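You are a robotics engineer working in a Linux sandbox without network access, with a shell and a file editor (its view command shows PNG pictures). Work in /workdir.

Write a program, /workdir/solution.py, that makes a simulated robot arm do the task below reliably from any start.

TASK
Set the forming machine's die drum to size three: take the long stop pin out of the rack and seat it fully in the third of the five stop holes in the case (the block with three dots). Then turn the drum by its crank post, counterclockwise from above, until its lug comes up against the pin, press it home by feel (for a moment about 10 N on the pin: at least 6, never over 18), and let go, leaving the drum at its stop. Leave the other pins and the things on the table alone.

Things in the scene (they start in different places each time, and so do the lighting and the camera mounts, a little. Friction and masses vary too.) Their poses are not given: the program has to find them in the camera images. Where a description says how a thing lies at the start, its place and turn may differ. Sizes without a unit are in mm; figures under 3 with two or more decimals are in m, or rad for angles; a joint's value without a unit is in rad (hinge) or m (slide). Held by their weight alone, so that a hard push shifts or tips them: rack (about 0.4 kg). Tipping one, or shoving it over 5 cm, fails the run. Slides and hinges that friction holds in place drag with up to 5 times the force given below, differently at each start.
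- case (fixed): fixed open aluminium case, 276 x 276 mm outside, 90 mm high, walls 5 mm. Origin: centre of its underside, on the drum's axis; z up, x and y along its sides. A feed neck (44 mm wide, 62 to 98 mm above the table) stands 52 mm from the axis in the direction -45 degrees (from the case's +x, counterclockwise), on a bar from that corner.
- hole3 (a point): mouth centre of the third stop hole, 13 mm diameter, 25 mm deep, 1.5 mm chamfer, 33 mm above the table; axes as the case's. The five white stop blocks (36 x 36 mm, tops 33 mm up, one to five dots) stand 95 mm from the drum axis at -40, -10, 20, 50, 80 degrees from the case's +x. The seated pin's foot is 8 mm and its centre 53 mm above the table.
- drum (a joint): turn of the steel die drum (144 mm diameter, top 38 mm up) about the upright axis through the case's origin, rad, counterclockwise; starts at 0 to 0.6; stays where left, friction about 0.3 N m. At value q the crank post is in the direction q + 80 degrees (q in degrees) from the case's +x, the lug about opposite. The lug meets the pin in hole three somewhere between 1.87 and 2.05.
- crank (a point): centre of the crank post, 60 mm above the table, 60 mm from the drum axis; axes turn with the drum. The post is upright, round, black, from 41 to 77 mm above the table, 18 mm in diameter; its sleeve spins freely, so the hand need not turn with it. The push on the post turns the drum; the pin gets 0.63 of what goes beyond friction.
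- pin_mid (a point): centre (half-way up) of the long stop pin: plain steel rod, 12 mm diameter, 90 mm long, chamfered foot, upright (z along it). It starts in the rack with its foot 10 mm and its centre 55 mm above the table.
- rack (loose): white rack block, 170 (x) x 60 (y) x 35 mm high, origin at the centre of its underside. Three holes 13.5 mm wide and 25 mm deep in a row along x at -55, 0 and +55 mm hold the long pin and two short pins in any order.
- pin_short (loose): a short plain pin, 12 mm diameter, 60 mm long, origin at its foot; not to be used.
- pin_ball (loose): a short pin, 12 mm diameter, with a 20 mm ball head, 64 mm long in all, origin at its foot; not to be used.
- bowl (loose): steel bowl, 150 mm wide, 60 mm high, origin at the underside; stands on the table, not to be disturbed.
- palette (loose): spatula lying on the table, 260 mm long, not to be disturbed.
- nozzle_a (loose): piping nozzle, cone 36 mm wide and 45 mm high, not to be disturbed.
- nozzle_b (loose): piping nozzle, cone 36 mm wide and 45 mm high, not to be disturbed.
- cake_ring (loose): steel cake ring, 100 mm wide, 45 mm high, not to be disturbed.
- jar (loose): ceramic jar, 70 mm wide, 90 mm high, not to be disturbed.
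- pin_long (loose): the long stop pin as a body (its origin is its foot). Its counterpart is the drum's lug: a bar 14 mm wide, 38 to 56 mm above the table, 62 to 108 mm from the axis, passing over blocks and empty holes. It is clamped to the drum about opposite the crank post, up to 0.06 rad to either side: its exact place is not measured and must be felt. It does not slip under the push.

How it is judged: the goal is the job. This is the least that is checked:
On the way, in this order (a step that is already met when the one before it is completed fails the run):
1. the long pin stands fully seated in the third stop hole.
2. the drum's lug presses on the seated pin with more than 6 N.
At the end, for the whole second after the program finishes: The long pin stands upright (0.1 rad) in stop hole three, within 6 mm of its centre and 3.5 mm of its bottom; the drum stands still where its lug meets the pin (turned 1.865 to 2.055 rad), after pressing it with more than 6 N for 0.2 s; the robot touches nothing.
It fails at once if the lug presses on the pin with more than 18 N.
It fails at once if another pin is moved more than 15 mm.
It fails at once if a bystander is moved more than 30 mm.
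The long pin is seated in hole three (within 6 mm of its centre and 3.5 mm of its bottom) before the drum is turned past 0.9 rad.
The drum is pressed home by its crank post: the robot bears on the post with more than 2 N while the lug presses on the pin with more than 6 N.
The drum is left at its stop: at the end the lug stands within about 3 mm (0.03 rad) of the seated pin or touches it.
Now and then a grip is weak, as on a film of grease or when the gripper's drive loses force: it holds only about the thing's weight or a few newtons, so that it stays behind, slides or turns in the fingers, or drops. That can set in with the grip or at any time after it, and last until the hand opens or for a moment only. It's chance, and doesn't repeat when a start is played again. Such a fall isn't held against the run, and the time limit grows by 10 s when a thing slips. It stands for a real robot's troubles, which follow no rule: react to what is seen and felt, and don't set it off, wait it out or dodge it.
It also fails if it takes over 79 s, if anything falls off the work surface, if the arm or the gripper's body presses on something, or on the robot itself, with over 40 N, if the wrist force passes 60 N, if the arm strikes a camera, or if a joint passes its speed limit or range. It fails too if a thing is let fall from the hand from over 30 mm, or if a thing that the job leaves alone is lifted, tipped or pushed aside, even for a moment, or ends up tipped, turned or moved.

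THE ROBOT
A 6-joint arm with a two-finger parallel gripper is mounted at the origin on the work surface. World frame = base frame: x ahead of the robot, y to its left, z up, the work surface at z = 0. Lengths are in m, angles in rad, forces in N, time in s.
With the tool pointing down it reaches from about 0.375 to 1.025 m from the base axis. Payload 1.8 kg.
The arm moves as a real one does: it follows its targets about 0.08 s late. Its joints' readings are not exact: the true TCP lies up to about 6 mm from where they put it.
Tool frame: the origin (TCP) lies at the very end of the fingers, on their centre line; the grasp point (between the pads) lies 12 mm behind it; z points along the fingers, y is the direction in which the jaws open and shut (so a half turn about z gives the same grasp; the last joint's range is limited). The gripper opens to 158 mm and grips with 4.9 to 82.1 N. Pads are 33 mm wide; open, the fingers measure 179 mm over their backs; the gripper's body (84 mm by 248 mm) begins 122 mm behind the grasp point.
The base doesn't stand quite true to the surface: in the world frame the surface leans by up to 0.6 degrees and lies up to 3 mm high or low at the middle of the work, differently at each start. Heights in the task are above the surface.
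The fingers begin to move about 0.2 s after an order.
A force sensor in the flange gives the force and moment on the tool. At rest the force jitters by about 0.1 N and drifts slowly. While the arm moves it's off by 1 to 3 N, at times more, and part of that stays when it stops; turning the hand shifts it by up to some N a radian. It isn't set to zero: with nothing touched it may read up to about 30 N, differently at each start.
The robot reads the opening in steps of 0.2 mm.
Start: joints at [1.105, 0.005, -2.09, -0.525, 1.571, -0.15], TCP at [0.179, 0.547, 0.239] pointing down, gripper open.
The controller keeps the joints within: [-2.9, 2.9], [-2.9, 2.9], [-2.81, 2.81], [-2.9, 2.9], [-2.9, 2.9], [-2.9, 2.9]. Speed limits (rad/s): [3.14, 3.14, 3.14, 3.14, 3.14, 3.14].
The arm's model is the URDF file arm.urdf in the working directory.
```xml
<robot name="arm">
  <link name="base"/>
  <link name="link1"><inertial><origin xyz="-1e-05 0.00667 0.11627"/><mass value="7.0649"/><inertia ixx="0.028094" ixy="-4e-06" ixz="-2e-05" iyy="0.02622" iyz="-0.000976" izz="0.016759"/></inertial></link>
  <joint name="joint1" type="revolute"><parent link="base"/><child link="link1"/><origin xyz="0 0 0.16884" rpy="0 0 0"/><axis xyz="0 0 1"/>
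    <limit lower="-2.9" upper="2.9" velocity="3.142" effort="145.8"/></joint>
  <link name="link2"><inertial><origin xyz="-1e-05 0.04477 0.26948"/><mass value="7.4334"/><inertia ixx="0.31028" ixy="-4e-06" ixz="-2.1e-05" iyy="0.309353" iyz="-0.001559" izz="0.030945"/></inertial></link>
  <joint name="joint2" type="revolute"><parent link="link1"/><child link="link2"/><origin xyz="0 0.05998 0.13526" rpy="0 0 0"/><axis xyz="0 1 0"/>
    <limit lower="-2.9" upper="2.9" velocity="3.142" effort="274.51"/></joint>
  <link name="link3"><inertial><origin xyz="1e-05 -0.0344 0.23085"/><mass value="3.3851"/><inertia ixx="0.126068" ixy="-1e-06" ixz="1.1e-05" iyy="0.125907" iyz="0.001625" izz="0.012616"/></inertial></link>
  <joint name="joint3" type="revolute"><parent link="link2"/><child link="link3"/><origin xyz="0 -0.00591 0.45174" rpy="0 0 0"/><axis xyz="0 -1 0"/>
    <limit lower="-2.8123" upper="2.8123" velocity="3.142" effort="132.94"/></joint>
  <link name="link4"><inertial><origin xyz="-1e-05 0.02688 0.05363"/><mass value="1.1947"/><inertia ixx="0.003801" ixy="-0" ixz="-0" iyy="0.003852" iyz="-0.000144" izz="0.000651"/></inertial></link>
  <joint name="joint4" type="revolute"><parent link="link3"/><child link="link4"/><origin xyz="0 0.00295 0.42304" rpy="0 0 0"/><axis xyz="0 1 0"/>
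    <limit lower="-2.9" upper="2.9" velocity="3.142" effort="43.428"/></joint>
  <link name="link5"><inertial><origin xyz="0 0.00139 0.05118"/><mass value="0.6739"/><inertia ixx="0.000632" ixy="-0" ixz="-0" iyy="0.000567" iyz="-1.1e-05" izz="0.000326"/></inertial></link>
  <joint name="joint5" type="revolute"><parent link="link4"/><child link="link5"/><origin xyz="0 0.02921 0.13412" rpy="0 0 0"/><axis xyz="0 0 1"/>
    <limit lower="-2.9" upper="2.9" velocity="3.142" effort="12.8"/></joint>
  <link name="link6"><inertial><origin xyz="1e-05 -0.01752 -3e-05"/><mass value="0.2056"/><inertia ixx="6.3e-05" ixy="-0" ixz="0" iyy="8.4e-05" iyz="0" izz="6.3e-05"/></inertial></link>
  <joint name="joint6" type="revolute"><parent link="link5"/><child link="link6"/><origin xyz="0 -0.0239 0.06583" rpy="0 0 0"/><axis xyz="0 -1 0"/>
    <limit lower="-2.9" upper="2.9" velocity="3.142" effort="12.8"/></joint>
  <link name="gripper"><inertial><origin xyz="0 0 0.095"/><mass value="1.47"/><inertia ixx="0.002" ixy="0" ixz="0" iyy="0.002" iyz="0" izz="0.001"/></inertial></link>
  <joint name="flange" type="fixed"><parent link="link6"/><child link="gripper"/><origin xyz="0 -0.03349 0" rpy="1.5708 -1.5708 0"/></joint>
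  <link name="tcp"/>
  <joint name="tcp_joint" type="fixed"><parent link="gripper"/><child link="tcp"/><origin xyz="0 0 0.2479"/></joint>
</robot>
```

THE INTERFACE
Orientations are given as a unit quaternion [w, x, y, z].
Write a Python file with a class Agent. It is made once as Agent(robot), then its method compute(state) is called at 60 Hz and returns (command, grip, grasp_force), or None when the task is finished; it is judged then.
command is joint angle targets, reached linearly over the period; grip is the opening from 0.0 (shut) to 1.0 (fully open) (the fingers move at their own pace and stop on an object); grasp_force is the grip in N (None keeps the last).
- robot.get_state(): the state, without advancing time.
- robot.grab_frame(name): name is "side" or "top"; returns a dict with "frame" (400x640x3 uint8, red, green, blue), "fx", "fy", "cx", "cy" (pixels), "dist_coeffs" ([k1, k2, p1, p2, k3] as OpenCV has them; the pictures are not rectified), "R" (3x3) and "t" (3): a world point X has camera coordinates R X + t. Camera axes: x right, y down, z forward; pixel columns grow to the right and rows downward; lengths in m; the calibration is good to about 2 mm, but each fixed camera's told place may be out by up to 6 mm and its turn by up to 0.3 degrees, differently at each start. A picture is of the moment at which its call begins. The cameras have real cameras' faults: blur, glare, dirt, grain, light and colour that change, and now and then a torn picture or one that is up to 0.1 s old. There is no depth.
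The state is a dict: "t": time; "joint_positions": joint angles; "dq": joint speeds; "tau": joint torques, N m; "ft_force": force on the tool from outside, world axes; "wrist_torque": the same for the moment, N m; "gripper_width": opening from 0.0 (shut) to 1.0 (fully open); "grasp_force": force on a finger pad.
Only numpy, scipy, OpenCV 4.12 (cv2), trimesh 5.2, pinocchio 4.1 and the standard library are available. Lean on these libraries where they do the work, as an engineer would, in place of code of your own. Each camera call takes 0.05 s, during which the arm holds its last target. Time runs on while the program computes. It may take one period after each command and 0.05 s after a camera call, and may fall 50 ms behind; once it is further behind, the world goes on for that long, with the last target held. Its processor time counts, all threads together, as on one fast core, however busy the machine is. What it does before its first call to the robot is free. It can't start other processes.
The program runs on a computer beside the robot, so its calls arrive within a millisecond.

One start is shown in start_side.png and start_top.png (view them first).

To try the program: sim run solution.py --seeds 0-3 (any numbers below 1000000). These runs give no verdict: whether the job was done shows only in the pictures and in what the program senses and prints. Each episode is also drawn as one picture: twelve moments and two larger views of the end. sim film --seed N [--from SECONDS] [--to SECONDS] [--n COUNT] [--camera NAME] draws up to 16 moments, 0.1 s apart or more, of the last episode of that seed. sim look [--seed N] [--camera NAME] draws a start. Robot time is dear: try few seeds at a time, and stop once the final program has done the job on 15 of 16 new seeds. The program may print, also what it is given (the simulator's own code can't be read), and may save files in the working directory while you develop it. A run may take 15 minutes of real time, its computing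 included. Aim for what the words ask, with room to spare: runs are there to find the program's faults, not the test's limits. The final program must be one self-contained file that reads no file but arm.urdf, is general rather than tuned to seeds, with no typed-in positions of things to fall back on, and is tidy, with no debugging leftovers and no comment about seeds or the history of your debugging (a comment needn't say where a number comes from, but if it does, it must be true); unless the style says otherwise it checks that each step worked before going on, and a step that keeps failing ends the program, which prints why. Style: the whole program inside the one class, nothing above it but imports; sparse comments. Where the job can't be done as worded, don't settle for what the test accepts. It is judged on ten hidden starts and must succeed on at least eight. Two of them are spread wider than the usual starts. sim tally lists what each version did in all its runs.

View /workdir/start_side.png

View /workdir/start_top.png

```bash
cd /workdir; ls -la; sim --help; nproc; cat arm.urdf | head -5; python -c "import matplotlib"
```

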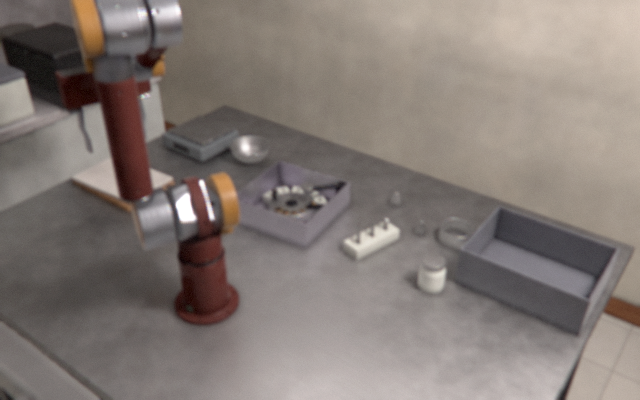

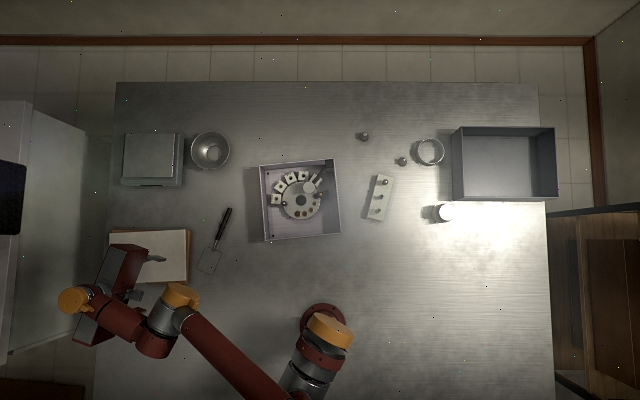

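```text
total 664
drwxr-xr-x  3 agent agent   4096 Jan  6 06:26 .
drwxr-xr-x 23 root  root    4096 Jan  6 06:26 ..
-rw-r--r--  1 agent agent   3046 Jan  1  1970 arm.urdf
drwxr-xr-x  2 agent agent   4096 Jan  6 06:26 pics
-rw-r--r--  1 agent agent 341791 Jan  1  1970 start_side.png
-rw-r--r--  1 agent agent 315885 Jan  1  1970 start_top.png
usage: sim [-h] {run,look,film,tally} ...

positional arguments:
  {run,look,film,tally}

options:
  -h, --help            show this help message and exit
4
<robot name="arm">
  <link name="base"/>
  <link name="link1"><inertial><origin xyz="-1e-05 0.00667 0.11627"/><mass value="7.0649"/><inertia ixx="0.028094" ixy="-4e-06" ixz="-2e-05" iyy="0.02622" iyz="-0.000976" izz="0.016759"/></inertial></link>
  <joint name="joint1" type="revolute"><parent link="base"/><child link="link1"/><origin xyz="0 0 0.16884" rpy="0 0 0"/><axis xyz="0 0 1"/>
    <limit lower="-2.9" upper="2.9" velocity="3.142" effort="145.8"/></joint>
Traceback (most recent call last):
  File "<string>", line 1, in <module>
    import matplotlib
ModuleNotFoundError: No module named 'matplotlib'
```

```bash
cd /workdir; for c in run look film tally; do sim $c --help; done; ls pics; sim tally
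```

```text
usage: sim run [-h] [--seeds SEEDS] [--film] program

positional arguments:
  program

options:
  -h, --help     show this help message and exit
  --seeds SEEDS
  --film
usage: sim look [-h] [--seed SEED] [--camera CAMERA]

options:
  -h, --help       show this help message and exit
  --seed SEED
  --camera CAMERA
usage: sim film [-h] [--seed SEED] [--from START] [--to STOP] [--n N]
                [--camera CAMERA]

options:
  -h, --help       show this help message and exit
  --seed SEED
  --from START
  --to STOP
  --n N
  --camera CAMERA
usage: sim tally [-h] [program]

positional arguments:
  program

options:
  -h, --help  show this help message and exit
no runs yet
```

```bash
cd /workdir; mkdir -p data; cat > grab.py <<'E'
import numpy as np, pickle, time, os
class Agent:
    def __init__(s, robot):
        s.r=robot
    def compute(s, st):
        fr={'top':[], 'side':[]}
        for i in range(8):
            for n in fr: fr[n].append(s.r.grab_frame(n))
        k=len(os.listdir('data'))
        pickle.dump((fr,st),open('data/g%02d.pkl'%k,'wb'))
        print(k, st)
        for n in fr: print({a:b for a,b in fr[n][0].items() if a!='frame'})
        return None
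E
time sim run grab.py --seeds 0-1; ls data pics
```

```text
seed 0: ran (2.1 s)
  peaks (forces smoothed over 0.04 s; joint_speed as a share of its limit): {'wrist_N': 0.68, 'joint_speed': 0.0}
  printed:
    0 {'t': 0.0, 'joint_positions': array([ 1.10450532,  0.00559371, -2.09967318, -0.5187305 ,  1.57086859,
           -0.1505405 ]), 'dq': array([-0.00389469,  0.00654057, -0.00960132,  0.00450682, -0.0073149 ,
           -0.00025625]), 'tau': array([ 1.06837489e-02, -3.85437029e+01,  2.34381777e+01, -5.34194667e+00,
           -1.02198081e-02,  1.16583693e-02]), 'ft_force': array([ 2.65599305,  4.82506304, -8.06413451]), 'wrist_torque': array([ 0.12592916, -0.15914537, -0.05242737]), 'grasp_force': 0.0, 'gripper_width': 1.0005320496579682}
    {'fx': 359.50000000000006, 'fy': 359.11111111111114, 'cx': 327.5388888888889, 'cy': 200.0, 'dist_coeffs': array([-5.457e-02,  6.415e-02,  2.800e-04, -1.000e-05, -2.073e-02]), 'R': array([[-0.00732687, -0.99996456, -0.00414698],
           [-0.99066327,  0.00782317, -0.13610685],
           [ 0.13613447,  0.00311102, -0.99068548]]), 't': array([-0.04096849,  0.48945019,  1.31251285])}
    {'fx': 609.3, 'fy': 609.3, 'cx': 317.0, 'cy': 209.9, 'dist_coeffs': array([0.0073, 0.    , 0.    , 0.    , 0.    ]), 'R': array([[ 0.59172968, -0.80613053,  0.00309065],
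           [-0.44245198, -0.32797621, -0.83466631],
           [ 0.67386365,  0.49252936, -0.55074731]]), 't': array([-0.32198277,  0.25289934,  1.60534947])}
seed 1: ran (2.1 s)
  peaks (forces smoothed over 0.04 s; joint_speed as a share of its limit): {'wrist_N': 2.43, 'joint_speed': 0.01}
  printed:
    1 {'t': 0.0, 'joint_positions': array([ 1.10465579,  0.01005668, -2.09948069, -0.51913159,  1.57093078,
           -0.15049285]), 'dq': array([-0.00514364,  0.01727687, -0.0322423 ,  0.0231436 , -0.00394822,
            0.00188155]), 'tau': array([-2.00475909e-01, -2.42164000e+01,  2.39604085e+01, -5.32343304e+00,
            1.23175746e-02,  2.67665656e-02]), 'ft_force': array([ 0.64124231, -4.79933531, -2.08482782]), 'wrist_torque': array([-0.04241302,  0.02448053, -0.04940844]), 'grasp_force': 0.0, 'gripper_width': 1.0005320496579682}
    {'fx': 359.50000000000006, 'fy': 359.11111111111114, 'cx': 327.5388888888889, 'cy': 200.0, 'dist_coeffs': array([-5.457e-02,  6.415e-02,  2.800e-04, -1.000e-05, -2.073e-02]), 'R': array([[-2.03520296e-02, -9.99790187e-01, -2.31884396e-03],
           [-9.90667004e-01,  2.04788619e-02, -1.34757202e-01],
           [ 1.34776415e-01, -4.45380364e-04, -9.90875935e-01]]), 't': array([-0.02095468,  0.48352299,  1.33426608])}
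    {'fx': 609.3, 'fy': 609.3, 'cx': 317.0, 'cy': 209.9, 'dist_coeffs': array([0.0073, 0.    , 0.    , 0.    , 0.    ]), 'R': array([[ 0.57405837, -0.81841791, -0.02547755],
           [-0.475273  , -0.30770821, -0.82427618],
           [ 0.66676274,  0.48529144, -0.56561442]]), 't': array([-0.30284521,  0.2695722 ,  1.60933474])}
2 run
data:
g00.pkl
g01.pkl

pics:

real	0m6.170s
user	0m0.021s
sys	0m0.008s
```

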